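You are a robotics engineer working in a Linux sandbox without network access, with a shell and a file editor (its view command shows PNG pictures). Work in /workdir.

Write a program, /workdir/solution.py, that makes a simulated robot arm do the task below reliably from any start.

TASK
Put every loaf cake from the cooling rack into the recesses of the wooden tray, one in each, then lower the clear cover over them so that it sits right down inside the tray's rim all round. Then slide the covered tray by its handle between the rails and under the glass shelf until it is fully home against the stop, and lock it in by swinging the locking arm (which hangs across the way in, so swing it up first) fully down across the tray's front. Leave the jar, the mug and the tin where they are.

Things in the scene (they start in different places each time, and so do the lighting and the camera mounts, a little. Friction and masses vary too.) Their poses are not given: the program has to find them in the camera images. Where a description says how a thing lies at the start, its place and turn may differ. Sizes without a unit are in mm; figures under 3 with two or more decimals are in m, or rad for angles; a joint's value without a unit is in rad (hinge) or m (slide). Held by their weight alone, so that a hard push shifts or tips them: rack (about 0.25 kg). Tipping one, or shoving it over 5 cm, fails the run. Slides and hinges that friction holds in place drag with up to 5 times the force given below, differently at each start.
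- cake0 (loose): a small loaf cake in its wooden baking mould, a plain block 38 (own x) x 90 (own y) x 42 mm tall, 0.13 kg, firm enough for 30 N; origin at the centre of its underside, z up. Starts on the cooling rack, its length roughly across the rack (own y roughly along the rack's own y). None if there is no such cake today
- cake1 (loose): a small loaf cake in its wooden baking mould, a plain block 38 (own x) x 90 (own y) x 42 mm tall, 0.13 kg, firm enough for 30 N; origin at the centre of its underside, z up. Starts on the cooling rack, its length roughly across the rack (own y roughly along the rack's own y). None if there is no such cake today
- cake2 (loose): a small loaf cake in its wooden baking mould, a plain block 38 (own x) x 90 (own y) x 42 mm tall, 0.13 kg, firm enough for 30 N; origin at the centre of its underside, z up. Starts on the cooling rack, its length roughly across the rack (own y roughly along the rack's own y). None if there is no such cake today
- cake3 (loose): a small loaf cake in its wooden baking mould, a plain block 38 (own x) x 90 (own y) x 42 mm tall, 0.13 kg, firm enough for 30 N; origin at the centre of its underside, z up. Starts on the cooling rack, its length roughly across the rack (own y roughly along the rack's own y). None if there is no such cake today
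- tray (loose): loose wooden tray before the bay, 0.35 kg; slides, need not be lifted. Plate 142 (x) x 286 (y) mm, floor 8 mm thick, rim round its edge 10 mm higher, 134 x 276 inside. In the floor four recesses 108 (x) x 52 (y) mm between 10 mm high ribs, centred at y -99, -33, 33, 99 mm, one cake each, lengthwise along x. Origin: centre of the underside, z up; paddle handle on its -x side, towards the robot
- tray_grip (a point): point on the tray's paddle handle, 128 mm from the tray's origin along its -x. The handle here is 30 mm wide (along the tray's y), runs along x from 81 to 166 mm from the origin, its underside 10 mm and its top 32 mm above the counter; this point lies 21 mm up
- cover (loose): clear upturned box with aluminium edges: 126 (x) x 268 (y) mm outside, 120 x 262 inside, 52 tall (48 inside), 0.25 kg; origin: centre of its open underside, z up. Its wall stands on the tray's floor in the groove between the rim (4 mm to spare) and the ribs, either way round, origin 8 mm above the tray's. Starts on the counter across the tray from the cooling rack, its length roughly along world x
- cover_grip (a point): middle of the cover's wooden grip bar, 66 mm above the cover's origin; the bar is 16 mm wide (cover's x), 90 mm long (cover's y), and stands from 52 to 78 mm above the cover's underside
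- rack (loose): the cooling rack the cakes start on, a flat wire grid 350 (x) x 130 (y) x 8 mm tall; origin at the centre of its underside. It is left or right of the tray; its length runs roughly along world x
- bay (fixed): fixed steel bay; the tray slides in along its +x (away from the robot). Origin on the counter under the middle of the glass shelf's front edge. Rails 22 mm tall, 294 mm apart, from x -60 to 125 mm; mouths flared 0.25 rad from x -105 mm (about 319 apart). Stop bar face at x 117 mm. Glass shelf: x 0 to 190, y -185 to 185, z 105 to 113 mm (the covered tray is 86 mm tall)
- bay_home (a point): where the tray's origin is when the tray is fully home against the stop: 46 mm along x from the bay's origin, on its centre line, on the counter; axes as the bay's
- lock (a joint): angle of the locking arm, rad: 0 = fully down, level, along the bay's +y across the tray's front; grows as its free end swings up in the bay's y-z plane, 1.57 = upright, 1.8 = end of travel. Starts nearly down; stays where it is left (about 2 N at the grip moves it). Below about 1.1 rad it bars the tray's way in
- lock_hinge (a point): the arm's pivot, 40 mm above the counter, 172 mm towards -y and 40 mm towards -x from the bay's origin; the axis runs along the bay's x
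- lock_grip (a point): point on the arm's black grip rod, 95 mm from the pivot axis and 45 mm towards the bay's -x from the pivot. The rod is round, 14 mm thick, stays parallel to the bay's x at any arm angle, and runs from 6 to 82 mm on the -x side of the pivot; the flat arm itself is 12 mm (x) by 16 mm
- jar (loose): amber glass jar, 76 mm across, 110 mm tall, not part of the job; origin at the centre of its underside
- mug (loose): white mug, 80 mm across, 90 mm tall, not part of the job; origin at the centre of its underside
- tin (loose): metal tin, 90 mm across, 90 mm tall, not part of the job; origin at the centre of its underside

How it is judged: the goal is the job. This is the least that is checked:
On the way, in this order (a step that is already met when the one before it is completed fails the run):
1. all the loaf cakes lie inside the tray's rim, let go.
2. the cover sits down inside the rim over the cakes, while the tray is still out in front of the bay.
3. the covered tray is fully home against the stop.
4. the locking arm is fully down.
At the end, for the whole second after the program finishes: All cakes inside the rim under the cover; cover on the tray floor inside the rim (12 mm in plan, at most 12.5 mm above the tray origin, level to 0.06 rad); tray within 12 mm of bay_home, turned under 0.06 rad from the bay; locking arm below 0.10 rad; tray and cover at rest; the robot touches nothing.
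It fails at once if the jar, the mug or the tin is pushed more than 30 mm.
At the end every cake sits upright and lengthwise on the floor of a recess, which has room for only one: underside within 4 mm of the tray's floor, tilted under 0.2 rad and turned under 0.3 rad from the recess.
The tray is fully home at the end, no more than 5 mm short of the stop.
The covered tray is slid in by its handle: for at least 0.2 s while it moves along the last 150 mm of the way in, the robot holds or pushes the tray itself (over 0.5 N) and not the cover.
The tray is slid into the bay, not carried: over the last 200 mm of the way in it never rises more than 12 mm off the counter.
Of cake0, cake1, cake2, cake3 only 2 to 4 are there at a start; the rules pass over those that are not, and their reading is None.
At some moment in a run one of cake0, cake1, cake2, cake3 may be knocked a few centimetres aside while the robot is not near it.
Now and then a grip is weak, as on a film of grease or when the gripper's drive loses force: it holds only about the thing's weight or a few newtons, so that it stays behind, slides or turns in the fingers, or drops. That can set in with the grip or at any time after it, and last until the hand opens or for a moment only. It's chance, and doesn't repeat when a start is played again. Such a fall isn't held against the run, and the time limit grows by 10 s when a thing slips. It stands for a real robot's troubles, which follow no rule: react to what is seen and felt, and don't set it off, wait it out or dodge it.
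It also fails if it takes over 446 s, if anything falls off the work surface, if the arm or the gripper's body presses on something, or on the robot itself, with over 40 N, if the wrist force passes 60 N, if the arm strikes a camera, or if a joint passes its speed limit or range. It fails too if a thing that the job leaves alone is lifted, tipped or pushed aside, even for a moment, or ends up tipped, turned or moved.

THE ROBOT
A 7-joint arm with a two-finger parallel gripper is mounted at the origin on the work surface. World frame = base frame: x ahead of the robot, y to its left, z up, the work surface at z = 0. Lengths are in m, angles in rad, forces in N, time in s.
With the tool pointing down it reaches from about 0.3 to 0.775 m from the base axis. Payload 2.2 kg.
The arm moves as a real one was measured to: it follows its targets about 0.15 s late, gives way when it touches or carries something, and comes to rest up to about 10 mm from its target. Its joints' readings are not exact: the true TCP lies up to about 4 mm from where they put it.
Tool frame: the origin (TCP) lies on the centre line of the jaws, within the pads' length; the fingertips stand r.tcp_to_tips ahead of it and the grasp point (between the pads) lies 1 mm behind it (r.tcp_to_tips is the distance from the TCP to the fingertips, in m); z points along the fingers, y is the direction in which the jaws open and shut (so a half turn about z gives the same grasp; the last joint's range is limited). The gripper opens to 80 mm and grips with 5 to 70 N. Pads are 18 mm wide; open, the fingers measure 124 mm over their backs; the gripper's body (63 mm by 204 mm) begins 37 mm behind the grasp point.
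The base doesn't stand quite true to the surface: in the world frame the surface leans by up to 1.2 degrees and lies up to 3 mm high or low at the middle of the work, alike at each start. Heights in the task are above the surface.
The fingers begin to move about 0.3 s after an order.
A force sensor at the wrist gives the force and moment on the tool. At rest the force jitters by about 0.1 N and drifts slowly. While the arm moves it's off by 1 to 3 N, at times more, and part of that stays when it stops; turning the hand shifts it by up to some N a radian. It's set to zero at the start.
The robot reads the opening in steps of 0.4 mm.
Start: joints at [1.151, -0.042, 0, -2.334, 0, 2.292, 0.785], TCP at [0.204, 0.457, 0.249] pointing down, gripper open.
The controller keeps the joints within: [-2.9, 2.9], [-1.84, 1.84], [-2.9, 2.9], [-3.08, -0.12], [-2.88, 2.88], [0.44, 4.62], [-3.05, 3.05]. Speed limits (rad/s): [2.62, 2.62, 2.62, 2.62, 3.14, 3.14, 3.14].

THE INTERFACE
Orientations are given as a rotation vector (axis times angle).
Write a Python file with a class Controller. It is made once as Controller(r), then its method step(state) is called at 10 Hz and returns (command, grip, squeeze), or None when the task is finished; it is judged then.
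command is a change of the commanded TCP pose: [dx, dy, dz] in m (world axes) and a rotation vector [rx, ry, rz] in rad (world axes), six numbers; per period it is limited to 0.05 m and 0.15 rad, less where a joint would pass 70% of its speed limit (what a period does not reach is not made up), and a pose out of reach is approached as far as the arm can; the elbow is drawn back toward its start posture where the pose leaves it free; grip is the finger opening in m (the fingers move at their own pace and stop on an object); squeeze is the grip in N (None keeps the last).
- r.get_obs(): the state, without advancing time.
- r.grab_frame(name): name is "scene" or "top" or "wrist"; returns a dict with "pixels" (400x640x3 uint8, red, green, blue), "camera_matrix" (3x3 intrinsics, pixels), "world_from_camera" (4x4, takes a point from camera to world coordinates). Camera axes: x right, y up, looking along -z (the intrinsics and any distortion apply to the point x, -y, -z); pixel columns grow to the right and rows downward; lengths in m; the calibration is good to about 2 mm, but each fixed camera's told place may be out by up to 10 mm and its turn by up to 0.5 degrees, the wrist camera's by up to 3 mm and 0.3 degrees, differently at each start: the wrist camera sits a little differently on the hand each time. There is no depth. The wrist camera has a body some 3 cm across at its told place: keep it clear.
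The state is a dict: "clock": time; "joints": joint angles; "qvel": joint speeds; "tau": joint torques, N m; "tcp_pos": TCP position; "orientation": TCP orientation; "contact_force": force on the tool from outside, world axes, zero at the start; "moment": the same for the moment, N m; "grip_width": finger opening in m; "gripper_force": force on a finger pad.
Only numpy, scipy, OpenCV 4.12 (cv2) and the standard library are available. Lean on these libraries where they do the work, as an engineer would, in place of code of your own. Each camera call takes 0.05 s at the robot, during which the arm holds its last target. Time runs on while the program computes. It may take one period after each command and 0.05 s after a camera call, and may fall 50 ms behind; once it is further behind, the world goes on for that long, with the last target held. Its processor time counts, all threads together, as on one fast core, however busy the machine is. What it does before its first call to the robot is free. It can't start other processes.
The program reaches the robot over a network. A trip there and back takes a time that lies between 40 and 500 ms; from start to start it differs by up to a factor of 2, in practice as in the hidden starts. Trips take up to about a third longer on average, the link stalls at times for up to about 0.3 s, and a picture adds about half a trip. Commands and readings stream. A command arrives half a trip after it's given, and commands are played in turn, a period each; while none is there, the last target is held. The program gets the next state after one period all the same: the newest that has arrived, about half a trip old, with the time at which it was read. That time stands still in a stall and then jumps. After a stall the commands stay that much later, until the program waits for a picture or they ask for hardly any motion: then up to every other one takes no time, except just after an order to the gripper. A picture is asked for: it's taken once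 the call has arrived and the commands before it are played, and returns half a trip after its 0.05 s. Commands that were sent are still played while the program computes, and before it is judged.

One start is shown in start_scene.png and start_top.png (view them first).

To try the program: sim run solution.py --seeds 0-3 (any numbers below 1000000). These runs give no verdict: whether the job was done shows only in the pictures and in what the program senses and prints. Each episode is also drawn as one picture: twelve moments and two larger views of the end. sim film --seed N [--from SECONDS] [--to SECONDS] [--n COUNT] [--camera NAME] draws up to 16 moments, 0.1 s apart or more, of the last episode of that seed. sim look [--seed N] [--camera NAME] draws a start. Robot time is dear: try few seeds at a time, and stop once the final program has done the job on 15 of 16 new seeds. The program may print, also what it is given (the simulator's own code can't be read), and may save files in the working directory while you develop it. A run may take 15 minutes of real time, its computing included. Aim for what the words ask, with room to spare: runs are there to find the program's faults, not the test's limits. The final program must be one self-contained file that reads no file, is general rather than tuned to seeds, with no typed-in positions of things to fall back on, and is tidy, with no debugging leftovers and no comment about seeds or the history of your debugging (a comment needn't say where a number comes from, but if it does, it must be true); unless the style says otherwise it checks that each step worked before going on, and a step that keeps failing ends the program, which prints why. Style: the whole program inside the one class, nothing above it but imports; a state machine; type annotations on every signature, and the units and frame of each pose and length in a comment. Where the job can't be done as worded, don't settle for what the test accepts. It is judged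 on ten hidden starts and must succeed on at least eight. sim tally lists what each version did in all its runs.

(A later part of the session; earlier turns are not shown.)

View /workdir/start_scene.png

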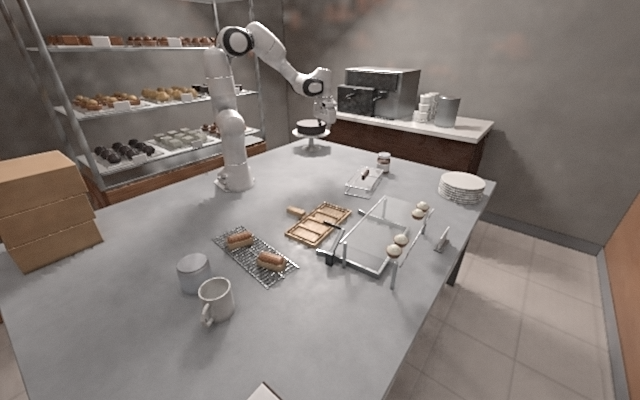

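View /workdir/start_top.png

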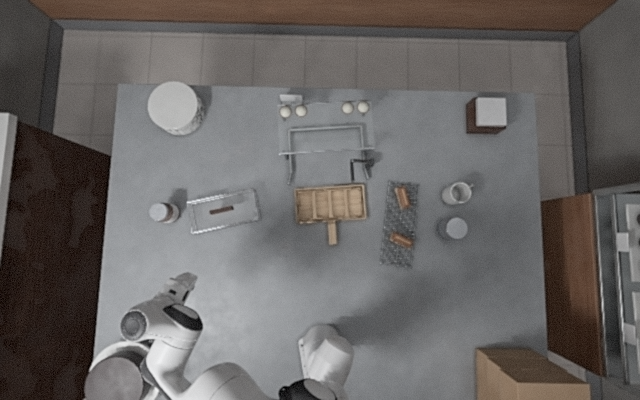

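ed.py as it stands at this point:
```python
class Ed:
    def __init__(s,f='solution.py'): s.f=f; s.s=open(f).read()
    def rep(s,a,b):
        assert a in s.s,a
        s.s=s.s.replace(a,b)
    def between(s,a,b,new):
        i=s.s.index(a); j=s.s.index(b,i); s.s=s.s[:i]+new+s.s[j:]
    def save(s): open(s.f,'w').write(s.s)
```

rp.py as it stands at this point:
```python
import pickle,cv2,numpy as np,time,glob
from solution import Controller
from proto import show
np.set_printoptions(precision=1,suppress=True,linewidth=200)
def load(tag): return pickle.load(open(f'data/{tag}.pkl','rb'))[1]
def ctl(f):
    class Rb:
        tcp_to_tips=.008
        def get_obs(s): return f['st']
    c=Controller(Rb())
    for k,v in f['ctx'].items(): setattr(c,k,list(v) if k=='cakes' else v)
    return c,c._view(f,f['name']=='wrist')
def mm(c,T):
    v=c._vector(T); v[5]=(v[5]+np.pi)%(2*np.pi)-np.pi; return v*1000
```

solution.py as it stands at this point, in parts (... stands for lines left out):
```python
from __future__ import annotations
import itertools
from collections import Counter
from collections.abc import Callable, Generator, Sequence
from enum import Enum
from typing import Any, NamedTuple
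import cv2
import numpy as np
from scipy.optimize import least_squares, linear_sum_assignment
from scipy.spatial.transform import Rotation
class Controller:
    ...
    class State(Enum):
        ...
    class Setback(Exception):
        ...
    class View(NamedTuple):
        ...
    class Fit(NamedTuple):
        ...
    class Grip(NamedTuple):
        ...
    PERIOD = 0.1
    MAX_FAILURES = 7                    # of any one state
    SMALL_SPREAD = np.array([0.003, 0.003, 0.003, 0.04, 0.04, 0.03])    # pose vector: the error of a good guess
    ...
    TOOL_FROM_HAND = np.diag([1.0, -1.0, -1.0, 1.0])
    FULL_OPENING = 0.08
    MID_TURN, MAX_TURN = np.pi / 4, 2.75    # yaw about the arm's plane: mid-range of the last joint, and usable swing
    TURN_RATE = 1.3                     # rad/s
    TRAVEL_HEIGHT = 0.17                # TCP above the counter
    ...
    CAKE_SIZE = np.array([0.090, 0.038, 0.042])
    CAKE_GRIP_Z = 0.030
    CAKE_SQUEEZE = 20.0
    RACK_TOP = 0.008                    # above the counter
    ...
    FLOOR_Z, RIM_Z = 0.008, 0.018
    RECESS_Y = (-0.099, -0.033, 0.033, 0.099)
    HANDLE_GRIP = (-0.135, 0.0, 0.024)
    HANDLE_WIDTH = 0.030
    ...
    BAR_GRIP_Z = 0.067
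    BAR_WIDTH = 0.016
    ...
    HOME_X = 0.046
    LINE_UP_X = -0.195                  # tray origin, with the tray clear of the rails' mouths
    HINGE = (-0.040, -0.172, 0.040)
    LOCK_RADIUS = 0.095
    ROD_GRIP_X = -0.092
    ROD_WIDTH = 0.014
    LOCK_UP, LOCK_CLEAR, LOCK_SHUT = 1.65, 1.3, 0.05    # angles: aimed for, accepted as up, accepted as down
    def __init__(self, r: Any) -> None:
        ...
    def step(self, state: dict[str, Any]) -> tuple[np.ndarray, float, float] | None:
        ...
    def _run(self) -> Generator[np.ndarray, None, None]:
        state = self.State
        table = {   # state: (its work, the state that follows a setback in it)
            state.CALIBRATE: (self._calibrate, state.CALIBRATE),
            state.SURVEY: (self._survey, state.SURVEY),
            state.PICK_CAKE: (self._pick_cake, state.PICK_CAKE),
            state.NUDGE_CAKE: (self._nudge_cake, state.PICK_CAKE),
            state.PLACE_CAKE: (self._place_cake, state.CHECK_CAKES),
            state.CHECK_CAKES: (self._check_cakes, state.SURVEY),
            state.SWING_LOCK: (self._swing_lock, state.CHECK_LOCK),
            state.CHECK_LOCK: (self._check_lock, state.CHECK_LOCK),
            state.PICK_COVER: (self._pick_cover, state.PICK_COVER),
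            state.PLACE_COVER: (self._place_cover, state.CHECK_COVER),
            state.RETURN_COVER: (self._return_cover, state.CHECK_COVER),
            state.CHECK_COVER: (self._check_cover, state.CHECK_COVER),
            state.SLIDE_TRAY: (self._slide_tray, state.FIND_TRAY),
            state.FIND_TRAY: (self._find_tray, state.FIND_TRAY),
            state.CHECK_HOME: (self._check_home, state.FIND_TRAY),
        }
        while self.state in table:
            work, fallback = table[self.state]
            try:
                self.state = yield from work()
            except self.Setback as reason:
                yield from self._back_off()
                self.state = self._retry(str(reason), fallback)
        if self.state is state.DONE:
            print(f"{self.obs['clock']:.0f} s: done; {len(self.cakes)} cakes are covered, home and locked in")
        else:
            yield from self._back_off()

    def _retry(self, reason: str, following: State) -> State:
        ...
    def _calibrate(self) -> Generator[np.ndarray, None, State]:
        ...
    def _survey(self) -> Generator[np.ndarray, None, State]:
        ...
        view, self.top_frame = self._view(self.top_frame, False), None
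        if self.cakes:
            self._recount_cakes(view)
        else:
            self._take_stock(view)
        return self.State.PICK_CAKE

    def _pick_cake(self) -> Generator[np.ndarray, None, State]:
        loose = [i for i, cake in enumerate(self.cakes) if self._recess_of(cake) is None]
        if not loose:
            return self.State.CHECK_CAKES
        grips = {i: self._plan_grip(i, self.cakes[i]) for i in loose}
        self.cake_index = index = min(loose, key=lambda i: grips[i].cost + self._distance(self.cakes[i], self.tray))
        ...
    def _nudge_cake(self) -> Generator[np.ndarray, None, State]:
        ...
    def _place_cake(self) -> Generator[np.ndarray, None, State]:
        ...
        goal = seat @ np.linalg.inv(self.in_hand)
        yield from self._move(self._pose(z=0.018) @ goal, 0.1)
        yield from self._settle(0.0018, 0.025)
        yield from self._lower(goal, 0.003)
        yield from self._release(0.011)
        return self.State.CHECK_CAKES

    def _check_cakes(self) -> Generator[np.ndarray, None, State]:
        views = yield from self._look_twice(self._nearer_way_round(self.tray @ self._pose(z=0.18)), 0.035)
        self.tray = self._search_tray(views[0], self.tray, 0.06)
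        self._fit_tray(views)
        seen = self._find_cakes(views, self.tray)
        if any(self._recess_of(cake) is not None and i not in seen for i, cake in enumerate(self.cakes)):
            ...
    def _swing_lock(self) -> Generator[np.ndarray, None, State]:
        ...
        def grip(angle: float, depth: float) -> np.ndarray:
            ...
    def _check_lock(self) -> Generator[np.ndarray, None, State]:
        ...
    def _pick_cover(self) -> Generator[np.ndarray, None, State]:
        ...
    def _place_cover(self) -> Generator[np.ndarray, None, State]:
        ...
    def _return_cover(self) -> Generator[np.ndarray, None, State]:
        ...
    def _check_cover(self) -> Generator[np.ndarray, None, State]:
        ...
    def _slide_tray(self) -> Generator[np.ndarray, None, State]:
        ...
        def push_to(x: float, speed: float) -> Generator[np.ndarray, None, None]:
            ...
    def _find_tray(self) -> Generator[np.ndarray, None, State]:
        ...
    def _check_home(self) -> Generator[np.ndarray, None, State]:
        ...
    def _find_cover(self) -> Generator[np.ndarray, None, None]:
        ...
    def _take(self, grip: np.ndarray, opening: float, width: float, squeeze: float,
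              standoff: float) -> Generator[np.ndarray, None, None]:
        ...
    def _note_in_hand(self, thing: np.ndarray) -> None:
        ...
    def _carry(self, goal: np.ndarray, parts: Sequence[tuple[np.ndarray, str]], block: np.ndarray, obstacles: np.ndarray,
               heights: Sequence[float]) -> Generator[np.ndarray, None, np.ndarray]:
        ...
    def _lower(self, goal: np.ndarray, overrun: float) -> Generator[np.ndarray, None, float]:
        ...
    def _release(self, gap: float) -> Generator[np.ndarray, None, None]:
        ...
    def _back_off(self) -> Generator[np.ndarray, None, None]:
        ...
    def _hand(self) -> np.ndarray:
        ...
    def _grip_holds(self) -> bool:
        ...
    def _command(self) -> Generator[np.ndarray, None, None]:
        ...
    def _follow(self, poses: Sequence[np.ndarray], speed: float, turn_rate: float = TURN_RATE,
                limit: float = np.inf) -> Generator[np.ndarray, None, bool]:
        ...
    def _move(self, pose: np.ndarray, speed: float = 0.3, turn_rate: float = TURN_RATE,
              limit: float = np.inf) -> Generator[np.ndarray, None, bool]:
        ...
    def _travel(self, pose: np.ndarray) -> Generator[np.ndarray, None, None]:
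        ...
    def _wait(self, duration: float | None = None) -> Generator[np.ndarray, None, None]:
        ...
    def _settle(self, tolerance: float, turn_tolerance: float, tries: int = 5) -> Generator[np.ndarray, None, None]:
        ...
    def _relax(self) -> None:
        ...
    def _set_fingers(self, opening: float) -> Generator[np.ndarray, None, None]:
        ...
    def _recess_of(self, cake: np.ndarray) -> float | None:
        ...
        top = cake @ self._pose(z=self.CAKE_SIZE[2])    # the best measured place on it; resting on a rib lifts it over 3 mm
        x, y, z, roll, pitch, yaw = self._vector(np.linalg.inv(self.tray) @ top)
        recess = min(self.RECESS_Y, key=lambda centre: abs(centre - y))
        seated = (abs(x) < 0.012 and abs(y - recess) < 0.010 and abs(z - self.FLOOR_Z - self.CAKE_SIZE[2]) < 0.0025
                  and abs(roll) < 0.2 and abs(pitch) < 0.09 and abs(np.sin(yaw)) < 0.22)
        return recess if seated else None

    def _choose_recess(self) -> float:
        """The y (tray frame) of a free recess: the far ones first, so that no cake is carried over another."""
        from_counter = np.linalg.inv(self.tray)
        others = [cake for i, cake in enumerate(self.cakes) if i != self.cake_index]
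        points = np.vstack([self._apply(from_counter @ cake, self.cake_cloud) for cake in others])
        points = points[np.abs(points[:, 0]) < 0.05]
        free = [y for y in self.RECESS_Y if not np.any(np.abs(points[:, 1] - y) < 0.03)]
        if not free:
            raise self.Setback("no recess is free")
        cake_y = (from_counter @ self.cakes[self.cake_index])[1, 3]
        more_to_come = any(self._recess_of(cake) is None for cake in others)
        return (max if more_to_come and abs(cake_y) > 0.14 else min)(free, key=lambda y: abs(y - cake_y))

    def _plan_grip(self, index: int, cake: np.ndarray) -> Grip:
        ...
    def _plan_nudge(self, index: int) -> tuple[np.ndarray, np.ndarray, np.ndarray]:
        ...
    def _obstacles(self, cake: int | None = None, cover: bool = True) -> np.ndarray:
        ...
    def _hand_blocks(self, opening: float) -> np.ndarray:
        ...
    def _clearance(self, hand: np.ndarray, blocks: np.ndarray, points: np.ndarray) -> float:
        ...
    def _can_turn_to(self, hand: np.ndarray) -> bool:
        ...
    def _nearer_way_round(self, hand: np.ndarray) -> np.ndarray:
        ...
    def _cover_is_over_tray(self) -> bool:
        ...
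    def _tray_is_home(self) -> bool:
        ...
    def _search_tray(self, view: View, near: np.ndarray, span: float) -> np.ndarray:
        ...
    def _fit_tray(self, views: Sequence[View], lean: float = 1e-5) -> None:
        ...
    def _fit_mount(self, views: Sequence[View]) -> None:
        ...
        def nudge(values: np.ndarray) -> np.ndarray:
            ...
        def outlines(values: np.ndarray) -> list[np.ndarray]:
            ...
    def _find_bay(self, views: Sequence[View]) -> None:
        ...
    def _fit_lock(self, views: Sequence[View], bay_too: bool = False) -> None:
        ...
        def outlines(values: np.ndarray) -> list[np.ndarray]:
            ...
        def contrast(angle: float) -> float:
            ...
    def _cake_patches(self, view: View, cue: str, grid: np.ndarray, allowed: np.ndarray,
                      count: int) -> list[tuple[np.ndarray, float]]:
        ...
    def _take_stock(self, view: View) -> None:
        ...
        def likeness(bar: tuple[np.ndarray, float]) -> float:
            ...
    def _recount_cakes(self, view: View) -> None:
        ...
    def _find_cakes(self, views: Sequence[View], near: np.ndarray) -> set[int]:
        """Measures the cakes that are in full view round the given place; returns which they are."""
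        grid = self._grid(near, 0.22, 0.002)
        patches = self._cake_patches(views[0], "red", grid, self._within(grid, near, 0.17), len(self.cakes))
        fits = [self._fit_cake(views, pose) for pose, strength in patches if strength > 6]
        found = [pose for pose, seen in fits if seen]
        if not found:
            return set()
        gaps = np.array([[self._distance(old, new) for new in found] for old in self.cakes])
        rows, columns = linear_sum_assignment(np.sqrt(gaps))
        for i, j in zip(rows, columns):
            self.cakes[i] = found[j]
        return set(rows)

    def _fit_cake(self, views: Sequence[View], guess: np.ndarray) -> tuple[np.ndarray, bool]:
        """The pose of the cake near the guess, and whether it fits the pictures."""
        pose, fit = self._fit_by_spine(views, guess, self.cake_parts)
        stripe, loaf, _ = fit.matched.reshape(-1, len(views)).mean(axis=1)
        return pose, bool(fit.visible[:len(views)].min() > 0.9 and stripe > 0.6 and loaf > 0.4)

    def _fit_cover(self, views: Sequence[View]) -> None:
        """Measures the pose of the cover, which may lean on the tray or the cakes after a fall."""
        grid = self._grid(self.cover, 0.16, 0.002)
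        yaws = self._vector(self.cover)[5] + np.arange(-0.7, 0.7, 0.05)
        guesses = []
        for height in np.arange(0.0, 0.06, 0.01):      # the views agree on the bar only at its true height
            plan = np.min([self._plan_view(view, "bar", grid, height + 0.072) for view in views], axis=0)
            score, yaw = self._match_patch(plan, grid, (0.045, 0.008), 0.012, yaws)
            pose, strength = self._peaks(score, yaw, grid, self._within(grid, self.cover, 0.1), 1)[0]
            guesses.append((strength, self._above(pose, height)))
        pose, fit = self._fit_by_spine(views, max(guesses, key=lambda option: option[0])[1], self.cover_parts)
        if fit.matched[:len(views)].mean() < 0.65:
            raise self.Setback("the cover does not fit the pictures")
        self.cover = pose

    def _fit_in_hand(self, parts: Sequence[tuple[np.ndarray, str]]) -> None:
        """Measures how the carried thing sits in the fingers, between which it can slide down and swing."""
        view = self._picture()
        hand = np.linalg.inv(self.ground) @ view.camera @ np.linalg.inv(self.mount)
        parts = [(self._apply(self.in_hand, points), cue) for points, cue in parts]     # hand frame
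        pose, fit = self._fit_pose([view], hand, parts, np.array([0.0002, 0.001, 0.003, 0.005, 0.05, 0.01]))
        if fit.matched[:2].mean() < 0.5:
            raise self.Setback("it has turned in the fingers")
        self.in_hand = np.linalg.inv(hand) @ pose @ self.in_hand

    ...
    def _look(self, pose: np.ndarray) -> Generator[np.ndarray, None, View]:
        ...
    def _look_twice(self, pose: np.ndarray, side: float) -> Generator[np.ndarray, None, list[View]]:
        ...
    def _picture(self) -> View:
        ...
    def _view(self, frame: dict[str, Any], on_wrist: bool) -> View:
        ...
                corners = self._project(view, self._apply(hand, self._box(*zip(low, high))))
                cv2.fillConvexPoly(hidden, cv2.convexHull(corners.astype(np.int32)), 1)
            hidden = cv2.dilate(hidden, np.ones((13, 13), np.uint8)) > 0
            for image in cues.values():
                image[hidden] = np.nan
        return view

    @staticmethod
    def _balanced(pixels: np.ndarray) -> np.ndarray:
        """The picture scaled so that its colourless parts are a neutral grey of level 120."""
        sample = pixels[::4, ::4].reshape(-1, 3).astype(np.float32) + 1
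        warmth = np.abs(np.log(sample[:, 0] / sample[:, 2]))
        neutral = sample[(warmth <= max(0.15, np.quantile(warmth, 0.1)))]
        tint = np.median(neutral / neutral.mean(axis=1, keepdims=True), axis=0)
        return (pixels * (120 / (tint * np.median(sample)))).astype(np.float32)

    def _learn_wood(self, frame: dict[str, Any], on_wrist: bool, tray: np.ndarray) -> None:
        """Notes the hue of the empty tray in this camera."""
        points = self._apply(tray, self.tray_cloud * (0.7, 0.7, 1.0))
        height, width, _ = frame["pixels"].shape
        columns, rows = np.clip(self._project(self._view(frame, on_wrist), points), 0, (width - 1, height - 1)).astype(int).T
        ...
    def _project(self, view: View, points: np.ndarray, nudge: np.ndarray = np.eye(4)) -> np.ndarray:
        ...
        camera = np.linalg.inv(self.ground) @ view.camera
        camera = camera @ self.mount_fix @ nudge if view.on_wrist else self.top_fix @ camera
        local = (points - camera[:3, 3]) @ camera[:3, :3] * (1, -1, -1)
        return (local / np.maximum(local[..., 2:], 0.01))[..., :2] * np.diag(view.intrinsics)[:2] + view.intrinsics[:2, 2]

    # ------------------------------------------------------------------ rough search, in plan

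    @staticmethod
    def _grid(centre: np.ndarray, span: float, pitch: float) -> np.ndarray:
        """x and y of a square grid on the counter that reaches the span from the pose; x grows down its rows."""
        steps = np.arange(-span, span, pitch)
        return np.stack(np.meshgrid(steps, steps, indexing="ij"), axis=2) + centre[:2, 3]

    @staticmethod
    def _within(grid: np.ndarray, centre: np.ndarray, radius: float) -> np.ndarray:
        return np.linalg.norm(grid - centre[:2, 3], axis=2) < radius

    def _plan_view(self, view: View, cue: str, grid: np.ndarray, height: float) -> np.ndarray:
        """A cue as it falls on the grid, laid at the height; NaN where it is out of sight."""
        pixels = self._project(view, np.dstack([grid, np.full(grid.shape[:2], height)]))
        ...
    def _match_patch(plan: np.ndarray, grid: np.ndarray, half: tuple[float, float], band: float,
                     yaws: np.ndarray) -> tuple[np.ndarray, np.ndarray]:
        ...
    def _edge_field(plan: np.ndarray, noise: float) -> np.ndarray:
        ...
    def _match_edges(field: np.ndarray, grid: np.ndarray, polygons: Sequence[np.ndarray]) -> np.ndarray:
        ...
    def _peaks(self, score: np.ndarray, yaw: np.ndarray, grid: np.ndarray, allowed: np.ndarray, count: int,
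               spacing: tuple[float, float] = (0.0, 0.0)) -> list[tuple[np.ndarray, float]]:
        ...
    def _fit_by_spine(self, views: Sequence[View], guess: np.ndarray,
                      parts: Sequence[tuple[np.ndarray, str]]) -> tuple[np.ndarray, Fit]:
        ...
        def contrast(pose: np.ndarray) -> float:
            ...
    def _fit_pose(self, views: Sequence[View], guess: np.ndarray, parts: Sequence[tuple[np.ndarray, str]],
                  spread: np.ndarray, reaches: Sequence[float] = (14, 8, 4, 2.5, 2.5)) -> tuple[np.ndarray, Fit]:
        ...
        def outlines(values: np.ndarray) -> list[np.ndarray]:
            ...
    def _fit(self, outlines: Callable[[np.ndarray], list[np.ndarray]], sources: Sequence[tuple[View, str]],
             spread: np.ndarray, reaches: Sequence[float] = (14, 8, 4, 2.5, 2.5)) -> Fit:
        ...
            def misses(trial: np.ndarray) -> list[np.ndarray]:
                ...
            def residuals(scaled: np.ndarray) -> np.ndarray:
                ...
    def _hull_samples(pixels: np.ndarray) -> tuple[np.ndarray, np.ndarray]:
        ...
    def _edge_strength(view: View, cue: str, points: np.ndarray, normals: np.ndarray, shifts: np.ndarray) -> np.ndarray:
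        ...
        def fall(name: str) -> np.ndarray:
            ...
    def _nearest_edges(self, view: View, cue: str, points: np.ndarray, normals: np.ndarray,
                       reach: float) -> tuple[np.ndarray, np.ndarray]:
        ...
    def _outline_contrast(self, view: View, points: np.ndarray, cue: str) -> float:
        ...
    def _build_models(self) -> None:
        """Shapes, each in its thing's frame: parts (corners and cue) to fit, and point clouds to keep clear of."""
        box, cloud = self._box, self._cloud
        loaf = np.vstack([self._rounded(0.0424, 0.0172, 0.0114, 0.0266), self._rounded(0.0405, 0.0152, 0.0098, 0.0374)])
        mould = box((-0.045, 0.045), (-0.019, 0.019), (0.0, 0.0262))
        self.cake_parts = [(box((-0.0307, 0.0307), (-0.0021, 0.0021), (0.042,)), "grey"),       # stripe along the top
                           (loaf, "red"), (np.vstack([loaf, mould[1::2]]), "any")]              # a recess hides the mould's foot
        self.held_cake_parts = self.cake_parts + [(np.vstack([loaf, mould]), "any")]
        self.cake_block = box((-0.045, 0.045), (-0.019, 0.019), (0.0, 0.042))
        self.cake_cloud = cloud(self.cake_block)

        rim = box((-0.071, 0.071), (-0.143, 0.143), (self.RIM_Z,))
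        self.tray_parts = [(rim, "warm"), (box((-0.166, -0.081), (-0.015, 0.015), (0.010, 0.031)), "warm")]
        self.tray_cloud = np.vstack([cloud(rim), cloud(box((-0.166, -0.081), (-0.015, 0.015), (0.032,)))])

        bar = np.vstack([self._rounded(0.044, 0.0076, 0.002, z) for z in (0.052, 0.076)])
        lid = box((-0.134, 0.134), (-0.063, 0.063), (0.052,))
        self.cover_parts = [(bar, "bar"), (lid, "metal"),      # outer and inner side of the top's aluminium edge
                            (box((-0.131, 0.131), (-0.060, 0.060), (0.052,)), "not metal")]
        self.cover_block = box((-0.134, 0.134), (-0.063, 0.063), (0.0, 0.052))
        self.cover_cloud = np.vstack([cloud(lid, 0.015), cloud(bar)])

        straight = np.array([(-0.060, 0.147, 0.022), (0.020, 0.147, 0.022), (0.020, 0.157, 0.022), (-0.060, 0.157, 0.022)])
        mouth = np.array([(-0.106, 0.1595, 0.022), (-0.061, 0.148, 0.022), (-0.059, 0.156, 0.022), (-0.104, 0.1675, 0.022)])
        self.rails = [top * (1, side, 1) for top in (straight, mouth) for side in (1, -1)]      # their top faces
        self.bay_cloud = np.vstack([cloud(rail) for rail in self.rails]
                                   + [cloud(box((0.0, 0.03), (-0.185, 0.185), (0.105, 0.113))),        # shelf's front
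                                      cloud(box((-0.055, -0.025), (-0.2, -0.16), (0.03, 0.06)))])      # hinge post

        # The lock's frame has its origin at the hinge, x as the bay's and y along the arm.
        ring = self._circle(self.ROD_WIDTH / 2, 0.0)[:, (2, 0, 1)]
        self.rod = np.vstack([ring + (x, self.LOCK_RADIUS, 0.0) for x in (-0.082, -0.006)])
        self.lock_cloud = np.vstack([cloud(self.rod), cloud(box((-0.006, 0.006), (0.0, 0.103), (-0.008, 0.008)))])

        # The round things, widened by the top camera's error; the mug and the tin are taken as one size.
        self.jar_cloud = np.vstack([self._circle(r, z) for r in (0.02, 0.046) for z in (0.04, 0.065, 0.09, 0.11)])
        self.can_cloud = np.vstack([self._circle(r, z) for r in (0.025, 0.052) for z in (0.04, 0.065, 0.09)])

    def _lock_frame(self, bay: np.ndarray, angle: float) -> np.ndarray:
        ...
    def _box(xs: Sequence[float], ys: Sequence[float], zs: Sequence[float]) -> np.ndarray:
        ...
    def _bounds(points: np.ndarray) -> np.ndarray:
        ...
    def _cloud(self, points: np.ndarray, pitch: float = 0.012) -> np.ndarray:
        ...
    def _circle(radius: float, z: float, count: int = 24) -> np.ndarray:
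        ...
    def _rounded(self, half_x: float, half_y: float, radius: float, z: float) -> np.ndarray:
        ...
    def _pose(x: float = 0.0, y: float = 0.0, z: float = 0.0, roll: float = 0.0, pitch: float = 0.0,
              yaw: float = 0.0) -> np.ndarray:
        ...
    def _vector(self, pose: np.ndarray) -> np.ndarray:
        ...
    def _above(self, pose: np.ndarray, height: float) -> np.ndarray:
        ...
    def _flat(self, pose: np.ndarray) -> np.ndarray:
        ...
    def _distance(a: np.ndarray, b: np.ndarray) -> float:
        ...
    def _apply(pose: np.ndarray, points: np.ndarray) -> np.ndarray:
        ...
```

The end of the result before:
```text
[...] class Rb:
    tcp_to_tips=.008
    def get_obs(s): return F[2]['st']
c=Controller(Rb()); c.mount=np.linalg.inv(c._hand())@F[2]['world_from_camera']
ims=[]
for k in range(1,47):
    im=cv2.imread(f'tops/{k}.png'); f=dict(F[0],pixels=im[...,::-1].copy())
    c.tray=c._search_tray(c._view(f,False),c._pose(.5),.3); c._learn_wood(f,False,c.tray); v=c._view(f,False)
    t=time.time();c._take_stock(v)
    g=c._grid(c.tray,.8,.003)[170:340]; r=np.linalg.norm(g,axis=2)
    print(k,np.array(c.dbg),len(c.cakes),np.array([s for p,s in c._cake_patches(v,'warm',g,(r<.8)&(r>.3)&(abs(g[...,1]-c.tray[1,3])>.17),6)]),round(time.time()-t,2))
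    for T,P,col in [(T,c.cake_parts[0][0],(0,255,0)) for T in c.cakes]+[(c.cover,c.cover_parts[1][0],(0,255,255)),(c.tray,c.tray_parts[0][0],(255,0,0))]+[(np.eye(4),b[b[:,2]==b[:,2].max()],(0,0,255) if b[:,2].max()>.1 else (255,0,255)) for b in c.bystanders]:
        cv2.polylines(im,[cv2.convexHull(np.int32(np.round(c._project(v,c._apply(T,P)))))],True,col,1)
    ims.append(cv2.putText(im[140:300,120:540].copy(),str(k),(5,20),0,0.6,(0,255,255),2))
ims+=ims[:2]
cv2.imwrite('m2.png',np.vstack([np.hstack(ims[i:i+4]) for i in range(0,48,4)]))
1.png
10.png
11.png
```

```bash
cd /workdir && cp solution.py sol_v8.py && cat > e1.py <<'E'
from ed import Ed
e=Ed()
e.between('    def _fit_cake(self','    def _fit_cover(','''    def _fit_cake(self, views: Sequence[View], guess: np.ndarray) -> np.ndarray | None:
        """The pose of the cake near the guess, upright or on either side; None if no such pose fits the pictures."""
        centred = self.on_side @ self._pose(z=-0.012)   # cake frame: with the loaf, not the mould, over the guess
        best, best_share = None, 0.55
        for start in (guess, guess @ centred, guess @ self._pose(yaw=np.pi) @ centred):
            pose, fit = self._fit_by_spine(views, start, self._parts_of(start))
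            share = fit.matched[:2 * len(views)].mean()
            if share > best_share and fit.visible[:len(views)].min() > 0.9:
                best, best_share = pose, share
            if best_share > 0.85:
                break
        return best

''')
e.rep('''        found = [pose for pose, seen in fits if seen]
''','''        found = [pose for pose in fits if pose is not None]
''')
e.rep('''        self.cake_block = box(''','''        self.tumbled_parts = [(loaf, "red"), (mould, "any")]
        self.on_side = self._pose(0.0, -0.021, 0.019, roll=-np.pi / 2)  # the cake, in the frame of the face it lies on
        self.cake_block = box(''')
e.rep('''    def _choose_recess(''','''    @staticmethod
    def _is_tumbled(cake: np.ndarray) -> bool:
        return bool(cake[2, 2] < np.cos(np.pi / 4))

    def _parts_of(self, cake: np.ndarray) -> list[tuple[np.ndarray, str]]:
        return self.tumbled_parts if self._is_tumbled(cake) else self.cake_parts

    def _choose_recess(''')
e.save()
E
python3 e1.py; cat > t10.py <<'E'
from rp import *
import sys,re
for tag in sys.argv[1:]:
  F=load(tag); ims=[]
  for i in range(len(F)-1):
    f,g=F[i],F[i+1]
    if f.get('cur') in('_pick_cake','_check_cakes') and g.get('cur')==f['cur'] and g['st']['clock']-f['st']['clock']<2.3 and f['name']=='wrist' and abs(f['st']['tcp_pos'][2]-g['st']['tcp_pos'][2])<.02:
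        c,v=ctl(f); c.obs=g['st']; w=c._view(g,True)
        near=c.tray if f['cur']=='_check_cakes' else c._pose(*f['st']['tcp_pos'])
        o=c._fit_by_spine; rec=[]
        def spy(*a):
            p,fit=o(*a); rec.append(fit.matched.reshape(-1,2).mean(1).round(2).tolist()); return p,fit
        c._fit_by_spine=spy
        grid=c._grid(near,.22,.002)
        for p,s in c._cake_patches(v,'red',grid,c._within(grid,near,.17),len(c.cakes)):
            if s>6:
                rec.clear(); t=time.time(); r=c._fit_cake([v,w],p)
                print(tag,i,f['cur'][1:6],round(s),None if r is None else mm(c,np.linalg.inv(c.tray)@r),rec,round(time.time()-t,2))
E
python3 t10.py 694106 069797 658341 656718 485152
```

```text
694106 7 pick_ 37 [-143.6  240.9    8.6   -1.2   -1.9 1979.6] [[1.0, 0.94, 0.62]] 0.12
694106 7 pick_ 35 [-275.1  221.8    7.8  -33.9   14.9 1701.5] [[1.0, 0.77, 0.85]] 0.12
694106 13 pick_ 9 None [[0.25, 0.34, 0.35], [0.33, 0.42], [0.37, 0.41]] 0.28
694106 16 pick_ 18 [ -117.2    85.4    22.2 -1404.9  -126.5  2205. ] [[0.58, 0.48, 0.73], [0.76, 0.63], [0.49, 0.47]] 0.27
694106 19 pick_ 19 [ -114.5    85.4    19.  -1551.5    37.2  2222.2] [[0.69, 0.41, 0.45], [0.82, 0.88]] 0.19
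694106 22 pick_ 18 [ -115.9    86.7    28.2 -1321.6  -279.4  2119. ] [[0.71, 0.38, 0.48], [0.63, 0.56], [0.41, 0.41]] 0.28
694106 25 pick_ 19 [ -115.3    85.3    20.  -1521.5    29.9  2223.2] [[0.75, 0.52, 0.63], [0.88, 0.82]] 0.2
694106 31 pick_ 18 [-120.3   69.2   -0.5   -8.    57.  2216.1] [[0.64, 0.52, 0.74], [0.45, 0.34], [0.48, 0.41]] 0.27
694106 34 pick_ 18 [ -106.3    87.7    18.8 -1480.1    -2.3  2213.3] [[0.71, 0.53, 0.56], [0.69, 0.8], [0.5, 0.41]] 0.26
694106 37 pick_ 19 [ -106.2    88.4    20.2 -1521.6   -15.1  2212. ] [[0.82, 0.4, 0.57], [0.83, 0.77], [0.48, 0.38]] 0.27
658341 7 pick_ 33 [  67.   281.3    9.3    4.1    3.4 1181.2] [[1.0, 0.81, 0.71]] 0.11
658341 7 pick_ 32 [ -22.   307.1    9.1   25.2   21.4 1313.3] [[0.94, 0.9, 0.79]] 0.11
658341 12 check 29 [ -4.8 -99.1   8.5 -35.5  19.4  -6.1] [[1.0, 0.86, 0.49]] 0.11
658341 14 pick_ 33 [ -21.1  308.2    8.4    5.6    7.6 1303.2] [[1.0, 0.86, 0.6]] 0.11
658341 14 pick_ 21 [-158.3  315.9    7.3    3.9    8.  1209.9] [[1.0, 0.84, 0.87]] 0.11
658341 19 check 29 [ -5.  -98.4   8.9 -31.8  20.1  -8.8] [[0.98, 0.85, 0.47]] 0.11
658341 19 check 28 [ -6.  -33.6   9.3 -30.2   4.7  -0.3] [[1.0, 0.95, 0.75]] 0.11
658341 21 pick_ 27 [-187.2  352.2    7.6   30.6    0.3 1231.9] [[1.0, 0.87, 0.74]] 0.12
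658341 21 pick_ 25 [-158.1  317.     7.5   17.5    1.4 1203.8] [[1.0, 0.88, 0.9]] 0.11
658341 26 check 30 [-1.7 33.   9.3 15.8 11.2  4.3] [[0.98, 0.94, 0.7]] 0.12
658341 26 check 28 [ -6.  -33.4   9.3 -23.9   3.3   2.5] [[1.0, 0.93, 0.77]] 0.11
658341 26 check 28 [ -5.1 -98.2   8.6 -24.   15.2  -5.8] [[1.0, 0.88, 0.55]] 0.11
658341 28 pick_ 32 [-184.9  355.5    8.     9.6   -2.3 1259.9] [[1.0, 0.88, 0.76]] 0.12
658341 33 check 30 [-1.6 32.8  9.  12.4  3.4  3.2] [[1.0, 0.98, 0.74]] 0.11
658341 33 check 29 [ -6.  -33.2   9.2 -20.3   0.3   3.3] [[0.95, 0.93, 0.79]] 0.11
658341 33 check 29 [-1.9 99.   8.3  2.7 26.4 16.7] [[1.0, 0.91, 0.7]] 0.11
658341 33 check 28 [ -5.2 -98.3   8.6 -25.8  20.2  -7.8] [[0.95, 0.87, 0.46]] 0.11
658341 37 check 29 [-1.7 33.1  8.6  0.6 -4.5  1.3] [[0.95, 0.89, 0.71]] 0.11
658341 37 check 27 [ -0.5  99.6   8.1   2.8 -17.4  -0.8] [[1.0, 0.85, 0.67]] 0.11
658341 37 check 27 [ -5.6 -32.2   7.7  -4.  -12.3   4. ] [[1.0, 0.89, 0.84]] 0.11
658341 37 check 27 [  -4.5 -100.1    9.2  -88.1  -11.     4.1] [[1.0, 0.8, 0.62]] 0.11
656718 7 pick_ 31 None [[0.77, 0.57, 0.42], [0.53, 0.53], [0.5, 0.48]] 0.28
656718 7 pick_ 27 [-273.3 -382.     8.2   -7.3   23.3 1252.4] [[1.0, 0.87, 0.83]] 0.11
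656718 7 pick_ 27 [-187.2 -415.4    8.8  -12.8    2.5 1345. ] [[1.0, 0.88, 0.73]] 0.11
656718 12 check 26 [-3.3 98.9  7.7 -7.4 22.8 12.6] [[0.88, 0.85, 0.92]] 0.11
656718 14 pick_ 28 [-272.8 -380.8    8.8  -15.7    5.9 1243.2] [[1.0, 0.88, 0.74]] 0.11
656718 17 pick_ 27 [-270.6 -381.3    9.6   -9.5    0.3 1249.2] [[1.0, 0.93, 0.82]] 0.11
656718 22 check 29 [-3.  32.5  8.6 -1.8 -9.9 -5.8] [[1.0, 0.86, 0.44]] 0.11
656718 22 check 27 [ -1.4  99.6   8.1  -4.1 -26.8  -5. ] [[1.0, 0.88, 0.73]] 0.11
656718 24 pick_ 29 [  10.3 -486.7   10.1   -7.3    0.7 1045.4] [[1.0, 0.79, 0.64]] 0.12
656718 26 pick_ 31 [ -22.8 -540.9    9.9    2.9   -4.5 1003.7] [[1.0, 0.84, 0.81]] 0.11
656718 26 pick_ 7 None [[0.0, 0.25, 0.13], [0.0, 0.0], [0.0, 0.22]] 0.2
656718 31 check 30 [ -4.  -97.9   8.1 -14.3   8.1 -10.4] [[1.0, 0.82, 0.67]] 0.11
656718 31 check 29 [ -2.6  32.1   9.8  12.9 -10.7  -5.7] [[0.71, 0.83, 0.79], [0.46, 0.56], [0.7, 0.49]] 0.27
656718 31 check 25 [ -3.5  98.3   7.9 -13.9  32.7  19.4] [[0.89, 0.8, 0.82], [0.36, 0.52], [0.59, 0.59]] 0.27
656718 35 check 29 [ -2.8  32.5   8.6  -5.4 -10.9  -6.3] [[1.0, 0.85, 0.43]] 0.11
656718 35 check 28 [  -3.5 -101.     9.5 -125.2  -10.4   -5.1] [[1.0, 0.72, 0.55]] 0.11
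656718 35 check 27 [ -1.2  99.8   8.1  -3.7 -30.9  -7.7] [[1.0, 0.87, 0.74]] 0.1
485152 7 pick_ 41 [ -51.7  293.8    9.     1.3   30.  3017.6] [[1.0, 0.91, 0.69]] 0.11
485152 7 pick_ 39 [  51.2  283.5    8.3   76.9   -3.2 1428.2] [[1.0, 0.91, 0.81]] 0.1
485152 7 pick_ 39 [-146.   313.8    9.1    7.5  -10.1 1436.7] [[1.0, 0.92, 0.95]] 0.11
485152 7 pick_ 7 None [[0.29, 0.33, 0.39], [0.37, 0.3], [0.31, 0.37]] 0.28
485152 12 check 41 [   -3.    -99.8     7.7    26.7    16.5 -3139. ] [[1.0, 0.83, 0.81]] 0.11
485152 12 check 7 None [[0.16, 0.32, 0.3], [0.31, 0.36], [0.26, 0.43]] 0.27
485152 14 pick_ 44 None [[0.43, 0.27, 0.24], [0.26, 0.52], [0.27, 0.32]] 0.29
485152 14 pick_ 42 [  16.6  211.5   11.9    9.   187.2 1349.5] [[0.74, 0.55, 0.4], [0.42, 0.48], [0.49, 0.45]] 0.27
485152 14 pick_ 7 None [[0.26, 0.42, 0.32], [0.47, 0.43], [0.34, 0.29]] 0.27
485152 14 pick_ 7 None [[0.47, 0.39, 0.66], [0.39, 0.45], [0.33, 0.57]] 0.28
485152 19 check 46 [   -6.1   -33.2     8.5    -6.4    -2.2 -3137.9] [[1.0, 0.91, 0.71]] 0.1
485152 19 check 44 [  -4.2  -99.4    8.2   13.   -13.8 3138.6] [[1.0, 0.97, 0.67]] 0.1
485152 21 pick_ 51 [-220.2  326.3    7.5   15.3   11.3 1309.5] [[0.99, 0.83, 0.62]] 0.11
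485152 21 pick_ 40 [-145.9  314.4    8.4    2.6   -3.7 1438.6] [[1.0, 0.95, 0.67]] 0.1
485152 21 pick_ 7 None [[0.28, 0.41, 0.43], [0.41, 0.51], [0.44, 0.48]] 0.28
485152 21 pick_ 7 None [[0.14, 0.29, 0.22], [0.26, 0.32], [0.17, 0.28]] 0.29
485152 26 check 46 [   -6.1   -32.6     8.7    -8.3    -2.9 -3138. ] [[1.0, 0.95, 0.81]] 0.1
485152 26 check 46 [   -2.7    32.5     9.2   -14.     -5.9 -3135.4] [[1.0, 0.97, 0.81]] 0.1
485152 26 check 43 [  -4.4  -98.7    8.5   10.4  -16.7 3135.6] [[1.0, 0.93, 0.66]] 0.1
485152 28 pick_ 44 [-219.5  326.7    7.9   -2.2    5.2 1302.1] [[1.0, 0.85, 0.66]] 0.11
485152 28 pick_ 7 None [[0.34, 0.39, 0.4], [0.37, 0.49], [0.35, 0.38]] 0.28
485152 28 pick_ 7 None [[0.49, 0.38, 0.46], [0.36, 0.55], [0.28, 0.27]] 0.28
485152 28 pick_ 6 None [[0.59, 0.3, 0.42], [0.34, 0.46], [0.33, 0.2]] 0.28
485152 33 check 51 [   -1.4   100.1     7.7   -36.4   -14.9 -3132.8] [[1.0, 0.88, 0.49]] 0.11
485152 33 check 47 [   -6.2   -32.6     8.5    -9.7     1.  -3138.4] [[1.0, 0.91, 0.8]] 0.1
485152 33 check 46 [   -2.9    32.5     9.    -14.1    -7.7 -3136.4] [[1.0, 0.94, 0.73]] 0.1
485152 33 check 44 [  -4.2  -98.8    8.5   13.7  -11.5 3138.4] [[1.0, 0.96, 0.7]] 0.1
485152 41 check 47 [  -0.5  100.1    8.4  -37.9   12.5 3136.9] [[1.0, 0.9, 0.46]] 0.11
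485152 41 check 43 [   -6.1   -32.7     8.3    -1.1     6.  -3138.8] [[1.0, 0.9, 0.88]] 0.1
485152 41 check 42 [   -3.3    32.7     9.2   -13.8    -6.3 -3133.1] [[1.0, 0.95, 0.64]] 0.1
485152 41 check 41 [   -3.2   -98.4     8.1     4.6    20.4 -3133.8] [[1.0, 0.85, 0.88]] 0.11
485152 43 pick_ 47 [   -0.     98.3     9.5    -5.5    14.2 -3139.6] [[0.86, 0.74, 0.67], [0.43, 0.59], [0.53, 0.46]] 0.27
485152 43 pick_ 43 [  -6.8  -31.4    9.7  -21.3  -15.2 3138.5] [[1.0, 0.83, 0.83]] 0.11
485152 43 pick_ 42 [    3.2    33.      9.9   -11.9   115.7 -3093.9] [[0.92, 0.56, 0.69], [0.27, 0.51], [0.44, 0.4]] 0.27
485152 43 pick_ 40 None [[0.5, 0.38, 0.73], [0.31, 0.54], [0.25, 0.38]] 0.28
485152 46 pick_ 48 [   -0.4    98.5     9.3   -16.9    -3.4 -3141.2] [[1.0, 0.94, 0.6]] 0.11
485152 46 pick_ 45 [  -6.5  -31.6    8.3  -45.9  -15.7 3137.2] [[1.0, 0.81, 0.76]] 0.1
485152 46 pick_ 45 [   -3.     31.7     8.2    -2.    -11.4 -3136.8] [[1.0, 0.92, 0.77]] 0.1
485152 46 pick_ 13 None [[0.17, 0.45, 0.3], [0.31, 0.39], [0.31, 0.29]] 0.27
485152 48 check 51 [   -1.3    98.1     8.7   -14.3   -18.5 -3130.3] [[1.0, 0.91, 0.71]] 0.11
485152 48 check 47 [   -5.7   -33.2     9.     -7.9     4.9 -3137.1] [[1.0, 0.91, 0.87]] 0.1
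485152 48 check 46 [   -3.4    32.      7.7   -10.7   -16.7 -3131.9] [[1.0, 0.93, 0.86]] 0.11
485152 48 check 44 [  -4.1  -99.2    8.3   10.2  -10.  3138. ] [[1.0, 0.84, 0.77]] 0.11
```

```bash
cd /workdir && cat > e2.py <<'E'
from ed import Ed
e=Ed()
e.between('    def _fit_cake(self','    def _fit_in_hand(','''    def _fit_cake(self, views: Sequence[View], guess: np.ndarray) -> np.ndarray | None:
        """The pose of the cake near the guess, upright or on either side; None if no such pose fits the pictures."""
        def fitted(start: np.ndarray) -> tuple[float, np.ndarray]:
            pose, fit = self._fit_by_spine(views, start, self._parts_of(start))
            return fit.matched[:2 * len(views)].mean() * (fit.visible[:len(views)].min() > 0.9), pose

        options = [fitted(guess)]
        if options[0][0] < 0.85:    # on its side, it shows the loaf as a strip along one edge
            strip = self._search_strip(views, guess, 0.025, "red", (0.040, 0.007), 0.034, np.arange(0.0, 0.025, 0.006))
            options += [fitted(strip @ self._pose(yaw=yaw) @ self._pose(y=-0.012) @ self.on_side) for yaw in (0.0, np.pi)]
        share, pose = max(options, key=lambda option: option[0])
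        return pose if share > 0.55 else None

    def _fit_cover(self, views: Sequence[View]) -> None:
        """Measures the pose of the cover, which may lean on the tray or the cakes after a fall."""
        guess = self._search_strip(views, self.cover, 0.1, "bar", (0.045, 0.008), 0.072, np.arange(0.0, 0.06, 0.01))
        pose, fit = self._fit_by_spine(views, guess, self.cover_parts)
        if fit.matched[:len(views)].mean() < 0.65:
            raise self.Setback("the cover does not fit the pictures")
        self.cover = pose

    def _search_strip(self, views: Sequence[View], near: np.ndarray, span: float, cue: str, half: tuple[float, float],
                      rise: float, heights: np.ndarray) -> np.ndarray:
        """Rough pose, at one of the heights, of a thing that bears a strip of the half sides the rise above its origin."""
        grid = self._grid(near, span + 0.06, 0.002)
        yaws = self._vector(near)[5] + np.arange(-0.7, 0.7, 0.05)
        guesses = []
        for height in heights:      # the views agree on the strip only at its true height
            plan = np.min([self._plan_view(view, cue, grid, height + rise) for view in views], axis=0)
            score, yaw = self._match_patch(plan, grid, half, 0.012, yaws)
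            pose, strength = self._peaks(score, yaw, grid, self._within(grid, near, span), 1)[0]
            guesses.append((strength, self._above(pose, height)))
        return max(guesses, key=lambda option: option[0])[1]

''')
e.save()
E
python3 e2.py; python3 t10.py 694106;  python3 t10.py 485152 656718 | grep -v '0.1[0-9]*$'
```

```text
694106 7 pick_ 37 [-143.6  240.9    8.6   -1.2   -1.9 1979.6] [[1.0, 0.94, 0.62]] 0.11
694106 7 pick_ 35 [-275.1  221.8    7.8  -33.9   14.9 1701.5] [[1.0, 0.77, 0.85]] 0.11
694106 13 pick_ 9 None [[0.25, 0.34, 0.35], [0.49, 0.44], [0.35, 0.47]] 0.41
694106 16 pick_ 18 [ -117.     84.4    18.9 -1408.9     6.5  2224.9] [[0.58, 0.48, 0.73], [0.77, 0.79], [0.5, 0.46]] 0.4
694106 19 pick_ 19 [ -114.5    85.5    19.3 -1554.8    21.8  2224.8] [[0.69, 0.41, 0.45], [0.82, 0.88], [0.49, 0.47]] 0.39
694106 22 pick_ 18 [ -115.7    84.6    18.6 -1477.7    46.8  2231.3] [[0.71, 0.38, 0.48], [0.62, 0.77], [0.42, 0.42]] 0.39
694106 25 pick_ 19 [ -115.4    85.4    20.2 -1520.3    13.6  2223.8] [[0.75, 0.52, 0.63], [0.9, 0.84], [0.41, 0.5]] 0.41
694106 31 pick_ 18 [ -106.4    88.1    19.4 -1495.1    16.7  2210.1] [[0.64, 0.52, 0.74], [0.86, 0.82], [0.47, 0.36]] 0.41
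694106 34 pick_ 18 [ -105.3    88.4    19.9 -1553.9     9.4  2209.8] [[0.71, 0.53, 0.56], [0.67, 0.72], [0.54, 0.44]] 0.4
694106 37 pick_ 19 [ -106.2    88.4    20.2 -1521.7   -14.9  2211.9] [[0.82, 0.4, 0.57], [0.83, 0.78], [0.41, 0.43]] 0.39
485152 7 pick_ 7 None [[0.29, 0.33, 0.39], [0.3, 0.34], [0.3, 0.31]] 0.4
485152 12 check 7 None [[0.16, 0.32, 0.3], [0.18, 0.28], [0.18, 0.42]] 0.39
485152 14 pick_ 44 None [[0.43, 0.27, 0.24], [0.29, 0.43], [0.2, 0.39]] 0.4
485152 14 pick_ 42 [  16.6  211.5   11.9    9.   187.2 1349.5] [[0.74, 0.55, 0.4], [0.43, 0.5], [0.58, 0.4]] 0.39
485152 14 pick_ 7 None [[0.26, 0.42, 0.32], [0.43, 0.31], [0.4, 0.32]] 0.39
485152 14 pick_ 7 None [[0.47, 0.39, 0.66], [0.33, 0.73], [0.34, 0.5]] 0.4
485152 21 pick_ 7 None [[0.28, 0.41, 0.43], [0.34, 0.41], [0.46, 0.47]] 0.41
485152 21 pick_ 7 None [[0.14, 0.29, 0.22], [0.26, 0.34], [0.2, 0.3]] 0.43
485152 28 pick_ 7 None [[0.34, 0.39, 0.4], [0.42, 0.44], [0.39, 0.42]] 0.42
485152 28 pick_ 7 None [[0.49, 0.38, 0.46], [0.42, 0.49], [0.26, 0.3]] 0.41
485152 28 pick_ 6 None [[0.59, 0.3, 0.42], [0.44, 0.61], [0.31, 0.25]] 0.41
485152 43 pick_ 47 [   -0.     98.3     9.5    -5.5    14.2 -3139.6] [[0.86, 0.74, 0.67], [0.44, 0.66], [0.35, 0.65]] 0.41
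485152 43 pick_ 42 [    3.2    33.      9.9   -11.9   115.7 -3093.9] [[0.92, 0.56, 0.69], [0.3, 0.57], [0.36, 0.51]] 0.42
485152 43 pick_ 40 None [[0.5, 0.38, 0.73], [0.26, 0.46], [0.4, 0.37]] 0.41
485152 46 pick_ 13 None [[0.17, 0.45, 0.3], [0.28, 0.5], [0.36, 0.33]] 0.42
656718 7 pick_ 31 None [[0.77, 0.57, 0.42], [0.51, 0.47], [0.27, 0.5]] 0.42
656718 26 pick_ 7 None [[0.0, 0.25, 0.13], [0.38, 0.23], [0.35, 0.3]] 0.4
656718 31 check 29 [ -2.6  32.1   9.8  12.9 -10.7  -5.7] [[0.71, 0.83, 0.79], [0.64, 0.62], [0.66, 0.54]] 0.4
656718 31 check 25 [ -3.5  98.3   7.9 -13.9  32.7  19.4] [[0.89, 0.8, 0.82], [0.33, 0.55], [0.49, 0.63]] 0.41
```

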